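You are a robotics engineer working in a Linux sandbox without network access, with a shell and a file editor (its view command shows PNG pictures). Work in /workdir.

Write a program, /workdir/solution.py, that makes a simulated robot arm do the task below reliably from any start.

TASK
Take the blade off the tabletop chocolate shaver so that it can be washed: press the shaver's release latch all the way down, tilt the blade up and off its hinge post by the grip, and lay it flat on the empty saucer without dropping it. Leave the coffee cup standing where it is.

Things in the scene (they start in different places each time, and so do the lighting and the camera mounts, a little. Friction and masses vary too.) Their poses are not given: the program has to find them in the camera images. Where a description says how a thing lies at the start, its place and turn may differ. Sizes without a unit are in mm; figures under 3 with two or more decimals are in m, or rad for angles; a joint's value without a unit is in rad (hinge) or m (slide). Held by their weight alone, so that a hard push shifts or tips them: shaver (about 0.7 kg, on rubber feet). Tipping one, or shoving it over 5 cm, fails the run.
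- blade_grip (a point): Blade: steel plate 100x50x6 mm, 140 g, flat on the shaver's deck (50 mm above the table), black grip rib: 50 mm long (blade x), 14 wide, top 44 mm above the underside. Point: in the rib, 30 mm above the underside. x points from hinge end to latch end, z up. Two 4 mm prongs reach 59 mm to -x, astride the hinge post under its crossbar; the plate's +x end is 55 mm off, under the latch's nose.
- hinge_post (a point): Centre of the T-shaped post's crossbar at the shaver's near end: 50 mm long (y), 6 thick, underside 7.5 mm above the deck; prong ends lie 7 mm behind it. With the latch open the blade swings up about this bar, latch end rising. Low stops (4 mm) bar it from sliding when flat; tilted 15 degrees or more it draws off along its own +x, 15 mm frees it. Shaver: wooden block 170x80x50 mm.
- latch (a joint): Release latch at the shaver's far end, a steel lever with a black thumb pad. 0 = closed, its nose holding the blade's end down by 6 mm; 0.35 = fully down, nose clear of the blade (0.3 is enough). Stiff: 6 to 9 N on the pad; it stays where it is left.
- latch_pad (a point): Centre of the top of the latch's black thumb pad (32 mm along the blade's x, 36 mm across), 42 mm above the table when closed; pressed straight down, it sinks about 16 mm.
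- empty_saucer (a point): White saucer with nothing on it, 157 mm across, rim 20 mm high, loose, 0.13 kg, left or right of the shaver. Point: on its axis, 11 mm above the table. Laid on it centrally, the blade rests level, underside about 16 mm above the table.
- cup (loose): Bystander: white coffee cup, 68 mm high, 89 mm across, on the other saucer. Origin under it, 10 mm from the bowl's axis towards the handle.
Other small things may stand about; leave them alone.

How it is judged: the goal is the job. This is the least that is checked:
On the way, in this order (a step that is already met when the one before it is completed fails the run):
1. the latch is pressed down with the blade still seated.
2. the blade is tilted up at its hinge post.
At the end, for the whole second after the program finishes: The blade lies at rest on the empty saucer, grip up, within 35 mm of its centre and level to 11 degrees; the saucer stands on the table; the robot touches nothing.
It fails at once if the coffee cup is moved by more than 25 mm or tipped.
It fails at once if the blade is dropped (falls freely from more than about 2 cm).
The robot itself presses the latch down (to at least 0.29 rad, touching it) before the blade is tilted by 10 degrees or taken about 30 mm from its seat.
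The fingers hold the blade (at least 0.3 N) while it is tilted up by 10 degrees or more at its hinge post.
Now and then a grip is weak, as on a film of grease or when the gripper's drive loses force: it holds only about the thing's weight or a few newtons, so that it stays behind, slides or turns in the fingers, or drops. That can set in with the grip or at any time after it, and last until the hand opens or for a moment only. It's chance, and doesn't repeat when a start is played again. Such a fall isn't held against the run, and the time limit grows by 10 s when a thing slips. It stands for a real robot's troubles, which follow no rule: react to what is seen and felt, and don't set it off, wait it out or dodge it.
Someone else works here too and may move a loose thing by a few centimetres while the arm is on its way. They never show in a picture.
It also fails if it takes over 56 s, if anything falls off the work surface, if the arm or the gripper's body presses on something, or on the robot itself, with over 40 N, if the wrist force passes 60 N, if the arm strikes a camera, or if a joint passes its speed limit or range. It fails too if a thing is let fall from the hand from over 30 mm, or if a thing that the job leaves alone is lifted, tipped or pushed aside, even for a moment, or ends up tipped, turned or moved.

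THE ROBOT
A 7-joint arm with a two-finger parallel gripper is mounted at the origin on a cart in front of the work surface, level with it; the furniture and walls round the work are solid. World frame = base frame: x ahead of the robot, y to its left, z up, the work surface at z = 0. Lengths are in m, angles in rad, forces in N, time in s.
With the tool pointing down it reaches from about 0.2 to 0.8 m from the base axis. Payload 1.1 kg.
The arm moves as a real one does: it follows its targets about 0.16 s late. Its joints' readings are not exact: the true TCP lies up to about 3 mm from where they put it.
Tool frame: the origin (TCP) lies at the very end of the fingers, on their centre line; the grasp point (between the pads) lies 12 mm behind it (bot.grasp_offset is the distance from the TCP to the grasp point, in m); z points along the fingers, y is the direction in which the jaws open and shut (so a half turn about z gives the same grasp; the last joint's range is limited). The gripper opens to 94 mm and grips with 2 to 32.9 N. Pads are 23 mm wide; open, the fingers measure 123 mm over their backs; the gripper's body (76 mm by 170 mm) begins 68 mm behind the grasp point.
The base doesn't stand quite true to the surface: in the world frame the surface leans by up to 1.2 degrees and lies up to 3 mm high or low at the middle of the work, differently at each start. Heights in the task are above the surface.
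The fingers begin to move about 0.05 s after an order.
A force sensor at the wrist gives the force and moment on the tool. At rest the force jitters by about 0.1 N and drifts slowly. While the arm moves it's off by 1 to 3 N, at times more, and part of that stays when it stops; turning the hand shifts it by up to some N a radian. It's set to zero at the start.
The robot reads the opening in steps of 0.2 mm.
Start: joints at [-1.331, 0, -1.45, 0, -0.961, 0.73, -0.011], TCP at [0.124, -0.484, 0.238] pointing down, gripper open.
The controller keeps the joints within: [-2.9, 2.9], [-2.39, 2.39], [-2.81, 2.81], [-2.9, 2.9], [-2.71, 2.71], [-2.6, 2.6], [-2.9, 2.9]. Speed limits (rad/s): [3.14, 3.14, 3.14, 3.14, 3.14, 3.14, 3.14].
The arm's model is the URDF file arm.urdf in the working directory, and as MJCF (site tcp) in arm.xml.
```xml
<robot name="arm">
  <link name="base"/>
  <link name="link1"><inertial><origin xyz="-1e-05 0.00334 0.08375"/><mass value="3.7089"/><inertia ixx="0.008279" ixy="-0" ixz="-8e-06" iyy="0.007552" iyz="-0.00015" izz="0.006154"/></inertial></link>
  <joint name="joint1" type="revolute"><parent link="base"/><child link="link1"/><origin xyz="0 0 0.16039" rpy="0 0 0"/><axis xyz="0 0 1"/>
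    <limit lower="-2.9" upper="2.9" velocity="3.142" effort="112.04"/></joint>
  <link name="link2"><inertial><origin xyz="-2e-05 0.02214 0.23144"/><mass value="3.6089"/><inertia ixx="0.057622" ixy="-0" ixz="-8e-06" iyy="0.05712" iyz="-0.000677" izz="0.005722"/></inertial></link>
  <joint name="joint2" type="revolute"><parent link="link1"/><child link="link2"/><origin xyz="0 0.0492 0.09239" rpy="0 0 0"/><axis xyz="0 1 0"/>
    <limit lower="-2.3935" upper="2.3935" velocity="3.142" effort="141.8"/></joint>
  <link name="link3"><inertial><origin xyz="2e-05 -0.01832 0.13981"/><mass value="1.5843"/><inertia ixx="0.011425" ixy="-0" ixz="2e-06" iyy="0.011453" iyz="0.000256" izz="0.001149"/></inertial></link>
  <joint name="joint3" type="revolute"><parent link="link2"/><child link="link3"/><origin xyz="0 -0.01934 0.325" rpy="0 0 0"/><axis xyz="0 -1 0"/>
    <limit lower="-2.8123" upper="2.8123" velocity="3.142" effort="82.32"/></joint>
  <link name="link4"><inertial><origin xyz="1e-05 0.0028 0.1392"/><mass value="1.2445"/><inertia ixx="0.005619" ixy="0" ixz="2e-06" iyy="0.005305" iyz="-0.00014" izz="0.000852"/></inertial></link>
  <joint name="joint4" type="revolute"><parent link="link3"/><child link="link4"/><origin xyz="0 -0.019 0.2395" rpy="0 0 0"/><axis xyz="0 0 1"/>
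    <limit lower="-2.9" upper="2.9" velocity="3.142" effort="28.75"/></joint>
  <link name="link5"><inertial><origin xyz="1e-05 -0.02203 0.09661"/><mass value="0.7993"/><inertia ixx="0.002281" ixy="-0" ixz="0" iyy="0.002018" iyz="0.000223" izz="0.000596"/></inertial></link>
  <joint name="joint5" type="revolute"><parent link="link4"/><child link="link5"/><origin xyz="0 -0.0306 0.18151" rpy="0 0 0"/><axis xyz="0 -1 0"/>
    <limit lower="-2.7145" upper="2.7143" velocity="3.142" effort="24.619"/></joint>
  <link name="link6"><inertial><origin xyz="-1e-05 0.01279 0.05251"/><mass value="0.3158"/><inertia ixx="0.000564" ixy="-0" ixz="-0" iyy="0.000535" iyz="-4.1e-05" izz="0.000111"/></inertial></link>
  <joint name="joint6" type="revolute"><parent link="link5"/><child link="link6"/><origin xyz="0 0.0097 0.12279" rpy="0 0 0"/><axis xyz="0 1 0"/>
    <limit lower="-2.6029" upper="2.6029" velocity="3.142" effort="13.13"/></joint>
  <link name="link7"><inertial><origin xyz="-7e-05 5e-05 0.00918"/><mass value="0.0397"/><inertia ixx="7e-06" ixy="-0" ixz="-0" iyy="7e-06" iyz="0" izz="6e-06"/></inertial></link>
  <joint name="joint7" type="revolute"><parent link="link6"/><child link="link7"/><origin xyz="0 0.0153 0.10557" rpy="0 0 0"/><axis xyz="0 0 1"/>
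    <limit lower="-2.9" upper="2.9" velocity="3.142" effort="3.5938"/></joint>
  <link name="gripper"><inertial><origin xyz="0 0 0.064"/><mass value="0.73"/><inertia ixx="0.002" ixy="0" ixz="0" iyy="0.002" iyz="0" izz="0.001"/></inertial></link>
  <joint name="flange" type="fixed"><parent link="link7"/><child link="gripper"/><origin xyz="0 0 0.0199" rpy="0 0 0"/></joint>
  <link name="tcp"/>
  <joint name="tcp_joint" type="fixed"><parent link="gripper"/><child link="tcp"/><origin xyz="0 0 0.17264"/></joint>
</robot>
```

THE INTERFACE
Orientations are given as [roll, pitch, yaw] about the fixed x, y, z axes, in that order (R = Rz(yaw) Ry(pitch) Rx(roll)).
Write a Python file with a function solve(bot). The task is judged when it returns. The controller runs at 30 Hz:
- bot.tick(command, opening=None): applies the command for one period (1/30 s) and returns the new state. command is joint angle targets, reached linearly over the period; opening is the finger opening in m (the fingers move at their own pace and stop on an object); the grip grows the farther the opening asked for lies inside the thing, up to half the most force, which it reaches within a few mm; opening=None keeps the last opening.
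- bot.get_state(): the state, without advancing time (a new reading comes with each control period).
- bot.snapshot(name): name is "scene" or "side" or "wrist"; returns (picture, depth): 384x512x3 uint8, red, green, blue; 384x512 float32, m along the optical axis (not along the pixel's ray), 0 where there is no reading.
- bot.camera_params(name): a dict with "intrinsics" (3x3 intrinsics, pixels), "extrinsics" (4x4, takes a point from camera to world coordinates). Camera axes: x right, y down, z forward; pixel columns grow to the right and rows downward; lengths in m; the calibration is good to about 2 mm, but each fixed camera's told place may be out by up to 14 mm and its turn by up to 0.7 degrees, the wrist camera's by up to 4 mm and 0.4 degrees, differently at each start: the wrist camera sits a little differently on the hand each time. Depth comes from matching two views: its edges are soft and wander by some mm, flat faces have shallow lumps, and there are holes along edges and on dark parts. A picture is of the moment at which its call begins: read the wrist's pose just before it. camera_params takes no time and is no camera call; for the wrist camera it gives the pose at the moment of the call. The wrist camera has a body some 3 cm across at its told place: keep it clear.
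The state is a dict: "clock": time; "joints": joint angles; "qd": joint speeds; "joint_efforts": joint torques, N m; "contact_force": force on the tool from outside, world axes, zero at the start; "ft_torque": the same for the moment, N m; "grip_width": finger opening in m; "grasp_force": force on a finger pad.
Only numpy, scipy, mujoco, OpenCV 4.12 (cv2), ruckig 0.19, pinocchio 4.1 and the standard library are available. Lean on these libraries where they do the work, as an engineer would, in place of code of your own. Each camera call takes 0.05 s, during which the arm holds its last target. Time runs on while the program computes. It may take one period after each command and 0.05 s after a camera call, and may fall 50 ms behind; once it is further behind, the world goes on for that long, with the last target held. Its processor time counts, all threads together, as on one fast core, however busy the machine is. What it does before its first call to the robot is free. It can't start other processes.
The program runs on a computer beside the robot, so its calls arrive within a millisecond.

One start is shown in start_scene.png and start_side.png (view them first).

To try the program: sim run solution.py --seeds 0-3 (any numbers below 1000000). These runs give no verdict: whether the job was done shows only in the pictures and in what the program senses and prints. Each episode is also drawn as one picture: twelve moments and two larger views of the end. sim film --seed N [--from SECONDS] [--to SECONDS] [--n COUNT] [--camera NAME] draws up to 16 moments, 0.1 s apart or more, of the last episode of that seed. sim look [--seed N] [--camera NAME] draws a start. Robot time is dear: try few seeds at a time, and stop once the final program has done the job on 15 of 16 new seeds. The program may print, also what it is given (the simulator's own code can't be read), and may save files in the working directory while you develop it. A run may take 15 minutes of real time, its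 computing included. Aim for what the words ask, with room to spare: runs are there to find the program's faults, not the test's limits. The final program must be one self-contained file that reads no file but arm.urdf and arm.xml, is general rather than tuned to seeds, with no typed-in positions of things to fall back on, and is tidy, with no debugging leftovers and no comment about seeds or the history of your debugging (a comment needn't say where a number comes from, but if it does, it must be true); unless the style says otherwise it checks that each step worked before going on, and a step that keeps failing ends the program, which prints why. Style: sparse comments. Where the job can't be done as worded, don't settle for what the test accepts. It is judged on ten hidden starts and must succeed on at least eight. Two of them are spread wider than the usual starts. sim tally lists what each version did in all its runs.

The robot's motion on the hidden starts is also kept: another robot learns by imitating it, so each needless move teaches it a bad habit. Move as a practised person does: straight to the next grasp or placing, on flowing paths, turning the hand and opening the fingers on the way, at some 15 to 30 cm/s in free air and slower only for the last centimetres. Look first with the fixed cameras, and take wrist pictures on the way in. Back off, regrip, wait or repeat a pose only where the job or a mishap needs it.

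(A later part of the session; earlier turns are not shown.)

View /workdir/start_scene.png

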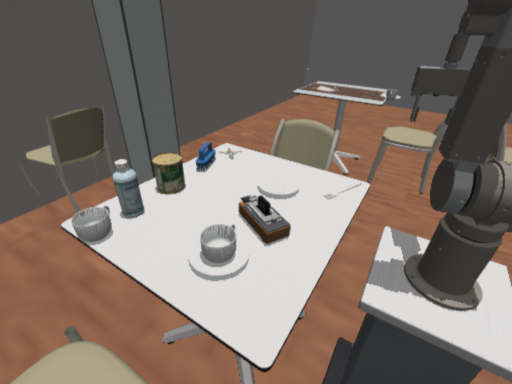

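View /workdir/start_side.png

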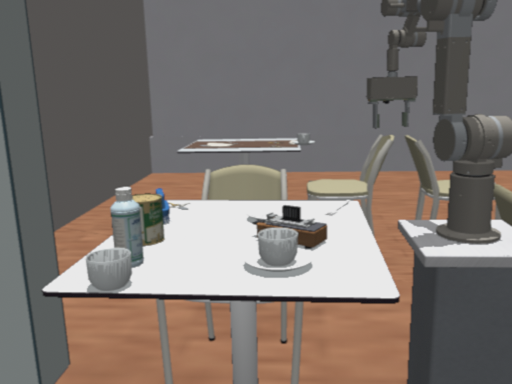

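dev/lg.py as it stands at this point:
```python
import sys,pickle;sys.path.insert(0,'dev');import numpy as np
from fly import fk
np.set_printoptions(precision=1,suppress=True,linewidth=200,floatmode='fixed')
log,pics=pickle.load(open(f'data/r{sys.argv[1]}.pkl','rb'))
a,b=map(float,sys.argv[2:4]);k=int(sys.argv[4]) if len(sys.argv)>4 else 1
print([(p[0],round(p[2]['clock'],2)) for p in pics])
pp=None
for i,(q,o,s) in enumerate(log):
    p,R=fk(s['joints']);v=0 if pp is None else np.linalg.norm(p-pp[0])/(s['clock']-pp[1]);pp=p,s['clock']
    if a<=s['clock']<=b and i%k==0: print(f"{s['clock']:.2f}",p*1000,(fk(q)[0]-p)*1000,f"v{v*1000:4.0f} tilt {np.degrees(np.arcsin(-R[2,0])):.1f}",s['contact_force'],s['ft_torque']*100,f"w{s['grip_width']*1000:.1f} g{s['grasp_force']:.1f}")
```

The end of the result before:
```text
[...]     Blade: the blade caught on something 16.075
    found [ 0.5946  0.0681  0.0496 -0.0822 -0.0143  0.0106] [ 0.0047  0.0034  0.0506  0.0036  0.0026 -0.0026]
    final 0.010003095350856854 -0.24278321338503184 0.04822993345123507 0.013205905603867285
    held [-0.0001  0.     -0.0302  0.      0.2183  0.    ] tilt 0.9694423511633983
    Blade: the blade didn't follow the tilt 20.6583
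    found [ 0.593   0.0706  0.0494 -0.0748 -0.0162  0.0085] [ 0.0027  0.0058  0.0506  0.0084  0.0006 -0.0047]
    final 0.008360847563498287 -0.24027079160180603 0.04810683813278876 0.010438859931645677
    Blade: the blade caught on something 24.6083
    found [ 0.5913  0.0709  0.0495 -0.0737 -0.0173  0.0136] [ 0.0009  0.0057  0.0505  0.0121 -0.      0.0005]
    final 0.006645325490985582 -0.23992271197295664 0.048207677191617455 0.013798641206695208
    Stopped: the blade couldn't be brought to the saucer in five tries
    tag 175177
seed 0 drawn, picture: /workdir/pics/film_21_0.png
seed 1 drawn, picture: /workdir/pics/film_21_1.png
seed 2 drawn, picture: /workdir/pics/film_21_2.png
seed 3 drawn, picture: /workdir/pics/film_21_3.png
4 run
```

```bash
cd /workdir; python dev/lg.py 180691 5 8.8;  python dev/lg.py 208619 7 8
```

```text
[('wrist', 0.0), ('scene', 0.05), ('wrist', 2.82), ('wrist', 3.5), ('wrist', 6.48), ('wrist', 8.47), ('wrist', 10.62), ('wrist', 14.37), ('wrist', 18.08), ('wrist', 21.73), ('wrist', 25.38)]
5.02 [720.2  41.5  33.4] [-3.7  0.4 -6.1] v  15 tilt 0.1 [ 0.0 -2.2  7.0] [-38.0 -16.0   2.4] w0.5 g3.6
5.05 [720.2  41.5  32.9] [-3.8  0.4 -6.0] v  14 tilt 0.1 [-0.0 -2.2  7.2] [-39.4 -16.3   2.3] w0.5 g3.6
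5.08 [720.3  41.5  32.5] [-3.8  0.4 -6.1] v  14 tilt 0.1 [ 0.2 -2.1  7.0] [-39.4 -16.5   1.5] w0.5 g3.6
5.12 [720.3  41.5  32.0] [-3.9  0.4 -6.1] v  14 tilt 0.1 [-0.1 -2.1  7.0] [-39.0 -16.7   1.6] w0.5 g3.6
5.15 [720.3  41.5  31.5] [-3.9  0.4 -6.1] v  14 tilt 0.1 [-0.2 -2.2  6.7] [-39.6 -18.0   2.4] w0.5 g3.6
5.18 [720.4  41.5  31.1] [-4.0  0.4 -6.1] v  13 tilt 0.1 [ 0.0 -2.2  8.9] [-41.0 -10.2   1.2] w0.5 g4.7
5.22 [720.4  41.5  31.0] [-4.0  0.4 -6.4] v   5 tilt 0.1 [-0.6 -2.4 11.4] [-42.5   2.0   2.5] w0.5 g5.4
5.25 [720.5  41.5  30.9] [-4.0  0.4 -6.8] v   3 tilt 0.1 [-1.4 -2.7 12.1] [-43.6  14.1   1.8] w0.5 g5.7
5.28 [720.5  41.5  30.8] [-0.0 -0.0  0.1] v   2 tilt 0.1 [-1.6 -2.3 12.9] [-43.9  25.2   1.9] w0.5 g6.0
5.32 [720.5  41.5  30.8] [-0.1 -0.0  0.3] v   1 tilt 0.1 [-2.7 -2.3 12.8] [-43.1  39.8   0.8] w0.5 g5.8
5.35 [720.7  41.5  30.7] [-0.2 -0.0  1.0] v   5 tilt 0.2 [-4.2 -1.8 13.3] [-42.2  74.9   0.0] w0.5 g5.5
5.38 [720.8  41.5  30.6] [-0.4 -0.0  2.3] v   6 tilt 0.2 [-3.9 -2.1 12.6] [-44.5  70.1   1.3] w0.5 g5.4
5.42 [720.9  41.5  30.4] [-0.5 -0.0  4.3] v   5 tilt 0.2 [-4.0 -2.2 11.8] [-45.5  69.5   1.3] w0.5 g5.2
5.45 [721.0  41.5  30.4] [-0.5 -0.0  7.1] v   1 tilt 0.1 [-4.0 -2.3 12.1] [-46.6  69.9   0.3] w0.5 g5.2
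5.48 [720.9  41.5  30.5] [-0.4 -0.0 10.6] v   4 tilt 0.1 [-3.8 -2.3 12.0] [-44.3  65.2   0.7] w0.5 g5.2
5.52 [720.6  41.5  30.8] [-0.2 -0.0 14.8] v  12 tilt 0.0 [-3.6 -2.3 10.3] [-37.6  55.7   0.6] w0.5 g4.6
5.55 [720.5  41.5  31.4] [-0.0 -0.0 19.6] v  17 tilt 0.0 [-1.1 -1.8  2.0] [-30.0  -0.2   1.5] w0.5 g1.0
5.58 [720.0  41.6  32.2] [ 0.4 -0.1 24.5] v  30 tilt -0.1 [-1.2 -0.0 -0.2] [ 0.4  2.6 -0.5] w0.5 g0.0
5.62 [718.6  41.5  33.7] [ 1.9  0.0 29.3] v  62 tilt -0.3 [-1.8 -0.3 -0.5] [-4.6  7.0 -0.7] w0.5 g0.0
5.65 [717.1  41.5  36.3] [ 3.4  0.0 33.2] v  88 tilt -0.5 [-1.9  0.0 -0.3] [-1.3  6.5 -1.0] w0.5 g0.0
5.68 [715.7  41.4  39.7] [ 4.7  0.1 36.1] v 112 tilt -0.7 [-1.4 -0.2 -0.4] [-4.5  8.9 -0.7] w0.5 g0.0
5.72 [714.8  41.4  44.5] [ 5.6  0.1 37.6] v 145 tilt -0.8 [-1.7 -0.7 -0.8] [-1.5  8.7 -0.8] w0.5 g0.0
5.75 [714.8  41.4  50.7] [ 5.6  0.1 37.4] v 185 tilt -0.8 [-1.6 -0.8 -0.7] [-2.2  8.3 -1.1] w0.5 g0.0
5.78 [715.5  41.4  57.9] [ 5.0  0.1 35.5] v 217 tilt -0.7 [-1.3 -1.2  0.0] [-1.9  7.0 -0.3] w0.5 g0.0
5.82 [716.4  41.5  65.6] [ 3.8  0.1 32.4] v 234 tilt -0.5 [-1.3 -0.8  0.2] [-2.5  6.8 -0.6] w1.2 g0.0
5.85 [717.5  41.5  73.5] [ 2.1  0.0 28.3] v 238 tilt -0.3 [-1.3 -0.6 -0.1] [-1.3  5.9 -0.5] w4.8 g0.0
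5.88 [718.6  41.6  80.9] [-0.1  0.1 23.7] v 227 tilt -0.2 [-1.4 -1.1  1.2] [-3.3  5.5 -0.2] w10.1 g0.0
5.92 [719.6  41.6  87.7] [-3.0  0.2 18.9] v 205 tilt 0.0 [-0.9 -0.6  0.9] [-3.1  5.4  0.0] w16.2 g0.0
5.95 [720.6  41.7  93.6] [-6.7  0.3 14.3] v 179 tilt 0.2 [-0.6 -0.3  1.0] [-2.1  6.2 -1.2] w22.6 g0.0
5.98 [721.3  41.7  98.5] [-11.1   0.5  10.1] v 148 tilt 0.5 [-0.5  0.1  1.2] [-1.6  1.3 -1.9] w29.2 g0.0
6.02 [720.5  41.7 102.2] [-14.8   0.8   6.6] v 113 tilt 0.5 [-0.8  0.1  0.5] [-1.7  1.0 -2.1] w35.7 g0.0
6.05 [718.3  41.6 105.5] [-17.9   1.3   3.4] v 120 tilt 0.4 [-1.9 -0.4  0.0] [-2.0 10.1 -1.3] w39.9 g0.0
6.08 [716.5  41.7 108.6] [-22.0   1.5   0.2] v 108 tilt 0.5 [-0.9  0.0  0.2] [-3.2  2.5 -1.7] w42.0 g0.0
6.12 [714.1  42.0 110.8] [-26.0   1.6  -2.0] v  98 tilt 0.7 [-0.9 -0.3  0.5] [-2.8  0.6 -1.1] w43.1 g0.0
6.15 [710.5  42.4 112.2] [-28.9   1.7  -3.3] v 116 tilt 0.7 [-0.9 -0.2  0.7] [-1.4  1.9 -0.8] w43.5 g0.0
6.18 [705.8  42.8 112.8] [-30.9   1.7  -3.9] v 142 tilt 0.7 [-1.3 -0.5  0.8] [-2.5  2.7  0.3] w43.7 g0.0
6.22 [700.4  43.2 113.1] [-32.1   1.8  -4.2] v 163 tilt 0.7 [-1.5 -1.6  0.4] [-3.1  4.4 -0.6] w43.8 g0.0
6.25 [694.4  43.6 113.1] [-32.9   1.8  -4.2] v 178 tilt 0.6 [-2.0 -0.6  0.3] [-2.1  5.2 -1.6] w44.0 g0.0
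6.28 [688.2  44.0 113.2] [-33.3   1.9  -4.3] v 187 tilt 0.6 [-2.6 -0.6  0.0] [-3.2  6.3 -0.9] w44.0 g0.0
6.32 [681.9  44.4 113.3] [-33.6   1.9  -4.4] v 191 tilt 0.6 [-2.2 -1.2  0.5] [-2.5  6.8 -1.2] w44.0 g0.0
6.35 [675.4  44.8 113.4] [-33.6   1.9  -4.5] v 194 tilt 0.6 [-1.9 -0.7  0.6] [-3.1  7.3 -1.7] w44.0 g0.0
6.38 [668.9  45.3 113.6] [-33.3   1.9  -4.6] v 196 tilt 0.6 [-1.8 -0.8 -0.0] [-4.4  7.3 -1.1] w44.0 g0.0
6.42 [662.4  45.7 113.7] [-32.5   1.8  -4.8] v 196 tilt 0.5 [-2.7 -0.2 -0.6] [-3.2  8.5 -1.2] w44.0 g0.0
6.45 [655.9  46.2 113.9] [-31.0   1.7  -4.9] v 195 tilt 0.5 [-1.9 -0.3 -0.2] [-3.6  8.6 -1.4] w44.0 g0.0
6.48 [649.6  46.6 114.0] [-31.4   1.7  -5.1] v 191 tilt 0.5 [-2.6 -1.0 -0.1] [-4.2  9.1 -0.7] w44.0 g0.0
6.57 [634.9  47.7 114.3] [-20.7   0.9  -5.4] v 176 tilt 0.5 [-3.2 -1.4 -0.5] [-2.4 12.7 -0.9] w44.0 g0.0
6.60 [630.3  48.0 114.5] [-17.2   0.7  -5.6] v 140 tilt 0.5 [-2.7 -1.2 -0.1] [-4.5 12.1 -0.3] w44.0 g0.0
6.63 [626.7  48.3 114.7] [-14.2   0.4  -5.7] v 109 tilt 0.5 [-2.4 -0.5  0.0] [-4.1 10.9 -1.1] w44.0 g0.0
6.67 [623.7  48.5 114.7] [-11.5   0.2  -5.8] v  89 tilt 0.5 [-1.7 -0.8 -0.1] [-2.7 11.1 -0.9] w44.0 g0.0
6.70 [621.3  48.7 114.7] [-9.2 -0.0 -6.0] v  72 tilt 0.5 [-1.4 -0.7  0.5] [-2.9  9.8 -0.3] w44.0 g0.0
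6.73 [619.4  48.8 114.4] [-7.3 -0.1 -6.3] v  58 tilt 0.5 [-2.1 -1.0  0.4] [-4.2  9.6 -0.4] w44.0 g0.0
6.77 [617.9  48.9 113.8] [-5.7 -0.2 -6.8] v  49 tilt 0.4 [-2.2 -1.0 -0.0] [-4.7  9.6 -1.3] w44.0 g0.0
6.80 [616.7  48.9 113.0] [-4.6 -0.3 -7.9] v  43 tilt 0.4 [-2.3 -0.7  0.3] [-3.3 10.3 -1.6] w44.0 g0.0
6.83 [615.9  48.9 111.8] [-3.7 -0.4 -9.4] v  42 tilt 0.3 [-2.1 -0.8  0.4] [-4.8  8.7 -1.1] w44.0 g0.0
6.87 [615.2  48.8 110.5] [ -3.1  -0.4 -11.3] v  44 tilt 0.3 [-2.0 -0.6  0.1] [-3.6  9.4 -1.7] w44.0 g0.0
6.90 [614.9  48.8 109.3] [ -2.8  -0.5 -13.8] v  38 tilt 0.3 [-2.3 -0.9  1.0] [-4.7  8.4 -1.3] w44.0 g0.0
6.93 [614.7  48.8 108.0] [ -2.6  -0.6 -16.4] v  40 tilt 0.3 [-1.9 -0.7  0.4] [-4.0  8.4 -1.5] w44.0 g0.0
6.97 [614.8  48.8 106.6] [ -2.7  -0.7 -19.0] v  41 tilt 0.4 [-2.3 -0.9  0.5] [-4.2  9.5 -1.3] w44.0 g0.0
7.00 [614.9  48.8 104.6] [ -2.8  -0.8 -21.0] v  59 tilt 0.5 [-2.0 -0.5  0.7] [-4.4  8.4 -1.5] w44.0 g0.0
7.03 [615.0  48.8 101.8] [ -2.9  -0.9 -21.7] v  85 tilt 0.5 [-1.4 -1.4  0.7] [-4.3  7.4 -1.5] w44.0 g0.0
7.07 [614.8  48.8  98.2] [ -2.8  -1.0 -21.2] v 109 tilt 0.5 [-2.0 -0.8  0.8] [-3.8  7.0 -1.5] w44.0 g0.0
7.10 [614.4  48.8  94.0] [ -2.4  -1.0 -19.5] v 126 tilt 0.4 [-1.7 -0.3  0.7] [-4.1  8.1 -1.8] w44.0 g0.0
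7.13 [613.9  48.7  89.6] [ -1.8  -1.1 -16.8] v 134 tilt 0.3 [-2.3 -0.6  0.5] [-3.9  6.9 -1.0] w44.0 g0.0
7.17 [613.3  48.7  85.2] [ -1.2  -1.0 -13.5] v 130 tilt 0.2 [-1.7 -0.0  0.7] [-3.8  7.8 -0.9] w44.0 g0.0
7.20 [612.7  48.7  81.3] [ -0.6  -1.0 -10.0] v 118 tilt 0.0 [-2.1 -0.5 -0.4] [-3.5  7.5 -1.3] w44.0 g0.0
7.23 [612.2  48.6  78.1] [-0.1 -1.0 -6.9] v  99 tilt -0.1 [-1.8 -0.1 -0.6] [-3.1  8.1 -0.9] w44.0 g0.0
7.27 [611.8  48.6  75.6] [ 0.2 -1.0 -4.4] v  76 tilt -0.1 [-2.4 -0.4 -0.5] [-3.6  8.4 -1.7] w44.0 g0.0
7.30 [611.6  48.6  73.8] [ 0.4 -1.0 -2.6] v  54 tilt -0.2 [-1.9 -0.9 -0.6] [-5.4  8.1 -1.0] w44.0 g0.0
7.33 [611.6  48.6  72.7] [ 0.5 -0.9 -1.5] v  34 tilt -0.2 [-2.0 -0.8 -0.5] [-4.9  8.2 -1.6] w44.0 g0.0
7.37 [611.7  48.6  72.0] [ 0.4 -1.0 -0.9] v  19 tilt -0.2 [-2.0 -0.6 -0.2] [-4.3  7.7 -1.6] w43.2 g0.0
7.40 [611.8  48.6  71.8] [ 0.3 -1.0 -0.6] v   9 tilt -0.2 [-1.9 -0.9  0.1] [-4.0  6.7 -1.2] w39.6 g0.0
7.43 [611.9  48.6  71.7] [ 0.1 -1.0 -0.5] v   5 tilt -0.2 [-1.8 -0.8  0.0] [-4.7  7.6 -0.9] w34.3 g0.0
7.47 [612.0  48.6  71.7] [ 0.0 -1.0 -0.5] v   3 tilt -0.2 [-1.8 -1.0 -0.0] [-4.9  6.7 -1.6] w28.2 g0.0
7.50 [612.1  48.6  71.7] [-0.1 -1.0 -0.5] v   2 tilt -0.1 [-1.7 -1.0  0.1] [-4.1  6.9 -1.4] w21.8 g0.0
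7.53 [612.1  48.5  71.7] [-0.1 -0.9 -0.5] v   2 tilt -0.1 [-2.2 -2.1 -0.1] [-22.1  11.6  -0.1] w15.3 g0.3
7.57 [612.1  48.8  71.7] [-0.1 -1.1 -0.6] v   7 tilt -0.1 [-1.9  0.1  1.1] [-0.9  4.6 -0.4] w13.9 g16.4
7.60 [612.1  48.8  71.7] [-0.1 -1.2 -0.5] v   1 tilt -0.1 [-1.8 -1.2  0.9] [-18.4   6.1  -0.7] w13.9 g16.4
7.63 [612.1  48.8  71.7] [-0.1 -1.2 -0.3] v   0 tilt -0.1 [-1.7 -1.0  1.1] [-13.1   6.6  -1.3] w13.9 g16.4
7.67 [612.1  48.8  71.7] [-0.2 -1.2  0.1] v   0 tilt -0.1 [-1.8 -0.9  0.7] [-15.7   9.8  -1.0] w13.9 g16.4
7.70 [612.2  48.8  71.7] [-0.3 -1.2  0.7] v   2 tilt -0.1 [-2.3 -0.8  1.8] [-12.8  20.0  -1.8] w13.9 g16.4
7.73 [612.3  48.8  71.6] [-0.6 -1.2  1.7] v   5 tilt -0.1 [-2.1 -1.0  2.8] [-10.5  13.4   1.4] w13.9 g16.4
7.77 [612.4  48.8  70.6] [-0.8 -1.2  3.8] v  30 tilt -0.0 [-1.7 -0.6  1.1] [-9.6  6.4  0.4] w13.9 g8.9
7.80 [611.9  48.8  69.2] [-0.6 -1.2  6.2] v  44 tilt 0.1 [-1.2  0.0  0.5] [-0.5  3.0 -1.2] w14.0 g7.7
7.83 [611.3  48.8  68.1] [-0.1 -1.1  8.3] v  37 tilt 0.2 [-1.5 -0.3  0.5] [-3.4  2.1 -0.5] w14.0 g7.4
7.87 [610.7  48.7  67.8] [ 0.3 -1.1  9.5] v  20 tilt 0.5 [-1.1 -0.7 -0.3] [-8.1  0.1  0.0] w14.0 g7.3
7.90 [610.1  48.7  68.2] [ 0.6 -1.0 10.0] v  21 tilt 0.9 [-1.7 -0.2 -1.0] [-6.4  7.1 -1.1] w14.0 g7.3
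7.93 [609.8  48.6  69.3] [ 0.7 -1.0  9.8] v  33 tilt 1.4 [-1.6  0.2 -0.9] [-2.4  6.8 -0.4] w14.0 g7.3
7.97 [609.7  48.3  70.8] [ 0.6 -0.6  8.9] v  45 tilt 2.0 [-1.9 -0.4 -0.7] [-0.8  9.5 -1.0] w14.0 g7.3
8.00 [609.7  47.7  72.3] [ 0.3 -0.0  8.0] v  50 tilt 2.7 [-2.1 -0.8 -0.6] [-5.3  9.9 -0.9] w14.0 g7.3
8.03 [609.7  47.2  73.7] [0.1 0.5 7.2] v  45 tilt 3.3 [-1.9 -1.0 -0.9] [-4.1  9.5 -1.4] w14.0 g7.3
8.07 [609.7  47.0  74.9] [-0.1  0.7  6.6] v  36 tilt 4.0 [-2.0 -0.3 -0.7] [-4.4 10.7 -1.2] w14.0 g7.3
8.10 [609.6  46.9  75.9] [-0.3  0.8  6.2] v  30 tilt 4.6 [-1.4 -0.3 -0.5] [-3.7 10.2 -1.1] w14.0 g7.3
8.13 [609.4  46.9  76.7] [-0.4  0.8  6.0] v  25 tilt 5.2 [-1.7 -0.9 -1.1] [-4.8 10.6 -1.5] w14.0 g7.3
8.17 [609.1  46.9  77.5] [-0.4  0.9  5.9] v  23 tilt 5.8 [-2.1 -0.7 -0.7] [-5.6 11.4 -2.0] w14.0 g7.3
8.20 [608.9  46.9  78.1] [-0.4  0.9  5.9] v  21 tilt 6.5 [-1.8 -0.6 -0.8] [-5.1 12.6 -1.8] w14.0 g7.3
8.23 [608.6  46.9  78.7] [-0.4  0.9  5.8] v  20 tilt 7.1 [-1.6 -0.7 -0.5] [-6.3 13.2 -1.2] w14.0 g7.3
8.27 [608.4  46.8  79.3] [-0.5  0.9  5.8] v  20 tilt 7.7 [-1.6 -0.5 -1.0] [-5.4 13.1 -0.4] w14.0 g7.3
8.30 [608.1  46.8  80.0] [-0.5  1.0  5.8] v  20 tilt 8.3 [-1.3 -0.8 -1.0] [-4.9 14.5 -0.4] w14.0 g7.3
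8.33 [607.8  46.8  80.6] [-0.5  1.0  5.8] v  20 tilt 8.9 [-1.4 -1.6 -0.7] [-5.2 14.4 -1.2] w14.0 g7.3
8.37 [607.5  46.8  81.2] [-0.6  1.0  5.8] v  20 tilt 9.5 [-1.7 -1.3 -1.2] [-5.0 15.5 -1.9] w14.0 g7.3
8.40 [607.3  46.9  81.8] [-0.6  1.0  5.7] v  20 tilt 10.2 [-1.7 -0.9 -0.8] [-4.1 15.8 -2.1] w13.9 g7.3
8.43 [607.0  46.9  82.4] [-0.7  1.0  5.7] v  20 tilt 10.8 [-1.9 -1.1 -0.9] [-4.8 15.6 -1.2] w13.9 g7.3
8.47 [606.7  46.9  83.0] [-1.0  1.0  6.1] v  20 tilt 11.4 [-1.8 -0.8 -1.0] [-4.0 15.5 -0.3] w13.9 g7.3
8.55 [606.0  46.9  84.6] [-0.8  1.0  5.6] v  21 tilt 13.1 [-1.4 -0.6 -1.2] [-1.4 14.6 -0.7] w13.9 g7.3
8.58 [605.3  46.9  85.1] [-0.5  1.0  5.5] v  25 tilt 13.6 [-1.5 -0.4 -1.4] [-0.9 18.3 -1.2] w13.9 g7.3
8.62 [605.0  47.0  85.7] [-0.2  1.0  5.0] v  19 tilt 14.2 [-1.6 -1.4 -1.2] [-3.2 18.5 -1.1] w13.9 g7.3
8.65 [604.7  47.0  86.2] [0.2 1.0 4.3] v  18 tilt 14.7 [-1.4 -1.3 -1.4] [-0.6 17.7 -1.3] w13.9 g7.3
8.68 [604.2  47.0  86.7] [0.8 1.0 3.5] v  21 tilt 15.2 [-1.6 -0.7 -1.4] [ 0.5 18.6 -1.5] w13.9 g7.3
8.72 [603.7  47.0  87.2] [1.4 0.9 2.4] v  21 tilt 15.5 [-1.5 -0.7 -0.7] [-0.1 21.2 -0.5] w13.9 g7.3
8.75 [603.4  47.0  87.6] [2.0 0.9 1.1] v  16 tilt 15.7 [-1.6 -0.5 -1.3] [-0.1 23.9 -1.6] w13.9 g7.3
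8.78 [603.3  47.1  87.9] [ 2.3  0.9 -0.3] v  10 tilt 15.8 [-1.8 -0.5 -1.0] [-2.4 28.0 -1.9] w13.9 g7.3
[('wrist', 0.0), ('scene', 0.05), ('wrist', 2.99), ('wrist', 3.71), ('wrist', 6.53), ('wrist', 9.54), ('wrist', 13.26), ('wrist', 16.94), ('wrist', 20.62), ('wrist', 24.31)]
7.01 [480.7 154.4 102.0] [ -1.6  -3.6 -18.1] v  46 tilt -0.4 [-0.1  1.7  0.6] [ 0.1  0.6 -3.3] w44.0 g0.0
7.04 [481.0 154.1  99.8] [ -1.9  -3.4 -19.9] v  66 tilt -0.3 [0.3 2.2 0.4] [-0.5 -0.4 -2.6] w44.0 g0.0
7.08 [481.2 153.7  96.8] [ -2.1  -3.1 -20.5] v  91 tilt -0.3 [-0.0  2.1  1.2] [-0.7 -0.8 -3.0] w44.0 g0.0
7.11 [481.0 153.3  93.1] [ -1.9  -2.8 -19.9] v 112 tilt -0.3 [-0.1  2.9  0.8] [-0.5  0.2 -2.9] w44.0 g0.0
7.14 [480.5 152.9  88.9] [ -1.4  -2.5 -18.2] v 126 tilt -0.4 [0.0 2.5 0.3] [-1.0  0.4 -2.9] w44.0 g0.0
7.17 [480.0 152.4  84.7] [ -0.9  -2.1 -15.5] v 130 tilt -0.5 [-0.3  2.3 -0.2] [-1.3  0.7 -3.5] w44.0 g0.0
7.21 [479.6 152.1  80.6] [ -0.4  -1.8 -12.4] v 124 tilt -0.6 [-0.3  1.8 -0.5] [-0.7  0.1 -2.8] w44.0 g0.0
7.24 [479.1 151.7  76.9] [ 0.0 -1.4 -9.2] v 111 tilt -0.7 [-0.0  1.6 -0.9] [-0.8 -0.4 -3.5] w44.0 g0.0
7.28 [478.8 151.4  73.9] [ 0.4 -1.2 -6.3] v  92 tilt -0.8 [ 0.3  1.3 -0.7] [-1.1  0.4 -3.4] w44.0 g0.0
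7.31 [478.5 151.2  71.6] [ 0.7 -1.0 -4.0] v  71 tilt -0.9 [-0.2  1.8 -0.0] [-0.9  0.6 -3.2] w44.0 g0.0
7.34 [478.4 151.1  69.9] [ 0.8 -0.8 -2.4] v  49 tilt -0.9 [-0.2  2.1 -0.3] [-0.9  0.5 -3.0] w44.0 g0.0
7.38 [478.4 151.1  68.9] [ 0.8 -0.8 -1.4] v  31 tilt -1.0 [-0.2  2.1 -0.2] [ 0.5  0.8 -3.0] w44.0 g0.0
7.41 [478.5 150.8  68.3] [ 0.6 -0.6 -0.8] v  19 tilt -0.9 [-0.0  1.6  0.1] [-0.4  0.2 -3.1] w43.2 g0.0
7.44 [478.8 150.6  68.1] [ 0.4 -0.3 -0.5] v  12 tilt -0.9 [-0.3  1.9  0.1] [-1.0 -0.1 -2.9] w39.6 g0.0
7.47 [479.0 150.5  68.0] [ 0.2 -0.2 -0.5] v   8 tilt -0.9 [0.0 2.0 0.3] [-0.9 -0.7 -3.2] w34.3 g0.0
7.51 [479.1 150.4  68.0] [ 0.1 -0.2 -0.4] v   4 tilt -0.9 [-0.2  1.8  0.2] [-0.3 -0.1 -3.2] w28.2 g0.0
7.54 [479.2 150.4  68.0] [ 0.0 -0.2 -0.4] v   2 tilt -0.9 [-0.2  1.9  0.1] [-0.2  0.5 -4.2] w21.8 g0.0
7.58 [479.2 150.5  68.0] [-0.0 -0.2 -0.4] v   2 tilt -0.9 [0.0 1.9 0.1] [-0.5  0.6 -3.3] w15.3 g0.0
7.61 [479.3 150.4  68.0] [-0.1 -0.2 -0.4] v   1 tilt -0.9 [-0.2  2.4  0.5] [-2.1  2.0 -3.1] w13.9 g16.4
7.64 [479.3 150.4  68.0] [-0.1 -0.2 -0.4] v   0 tilt -0.9 [-0.2  2.0  0.2] [-1.2  1.7 -3.2] w13.9 g16.4
7.67 [479.3 150.4  68.0] [-0.1 -0.2 -0.3] v   0 tilt -0.9 [-0.1  2.2  0.1] [-1.4  1.7 -3.0] w13.9 g16.4
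7.71 [479.3 150.4  68.0] [-0.1 -0.2  0.0] v   0 tilt -0.9 [0.0 2.3 0.1] [-1.0  1.9 -3.0] w13.9 g16.4
7.74 [479.3 150.4  68.0] [-0.2 -0.2  0.5] v   1 tilt -0.9 [-0.5  1.9  1.7] [-4.9 10.5 -3.6] w13.9 g16.4
7.78 [479.3 150.4  67.9] [-0.4 -0.3  1.4] v   1 tilt -0.8 [-1.3  1.7  9.9] [-10.8  32.4  -3.5] w13.9 g16.4
7.81 [479.3 150.4  67.9] [-0.5 -0.4  2.9] v   1 tilt -0.8 [-2.8  2.1 17.5] [-9.0 66.0 -2.9] w13.9 g16.4
7.84 [479.5 150.3  67.9] [-0.2  0.1 -0.1] v   7 tilt -0.7 [-2.5  4.4 13.4] [25.0 61.3 -2.3] w13.9 g16.4
7.88 [479.8 150.0  67.9] [-0.5  0.4 -0.2] v  12 tilt -0.4 [-0.0  3.4  9.3] [17.8 30.8 -3.4] w13.9 g16.4
7.91 [479.8 149.9  67.9] [-0.5  0.5 -0.3] v   3 tilt -0.4 [ 0.6  3.4 11.4] [19.1 24.9 -4.1] w13.9 g16.5
7.94 [479.8 149.9  67.9] [-0.5  0.5 -0.3] v   0 tilt -0.4 [ 0.5  3.4 11.5] [19.7 24.3 -4.3] w13.9 g16.4
7.97 [479.8 149.9  67.9] [-0.5  0.5 -0.3] v   0 tilt -0.4 [ 0.8  3.5 13.7] [20.9 19.3 -4.0] w13.9 g16.4
```

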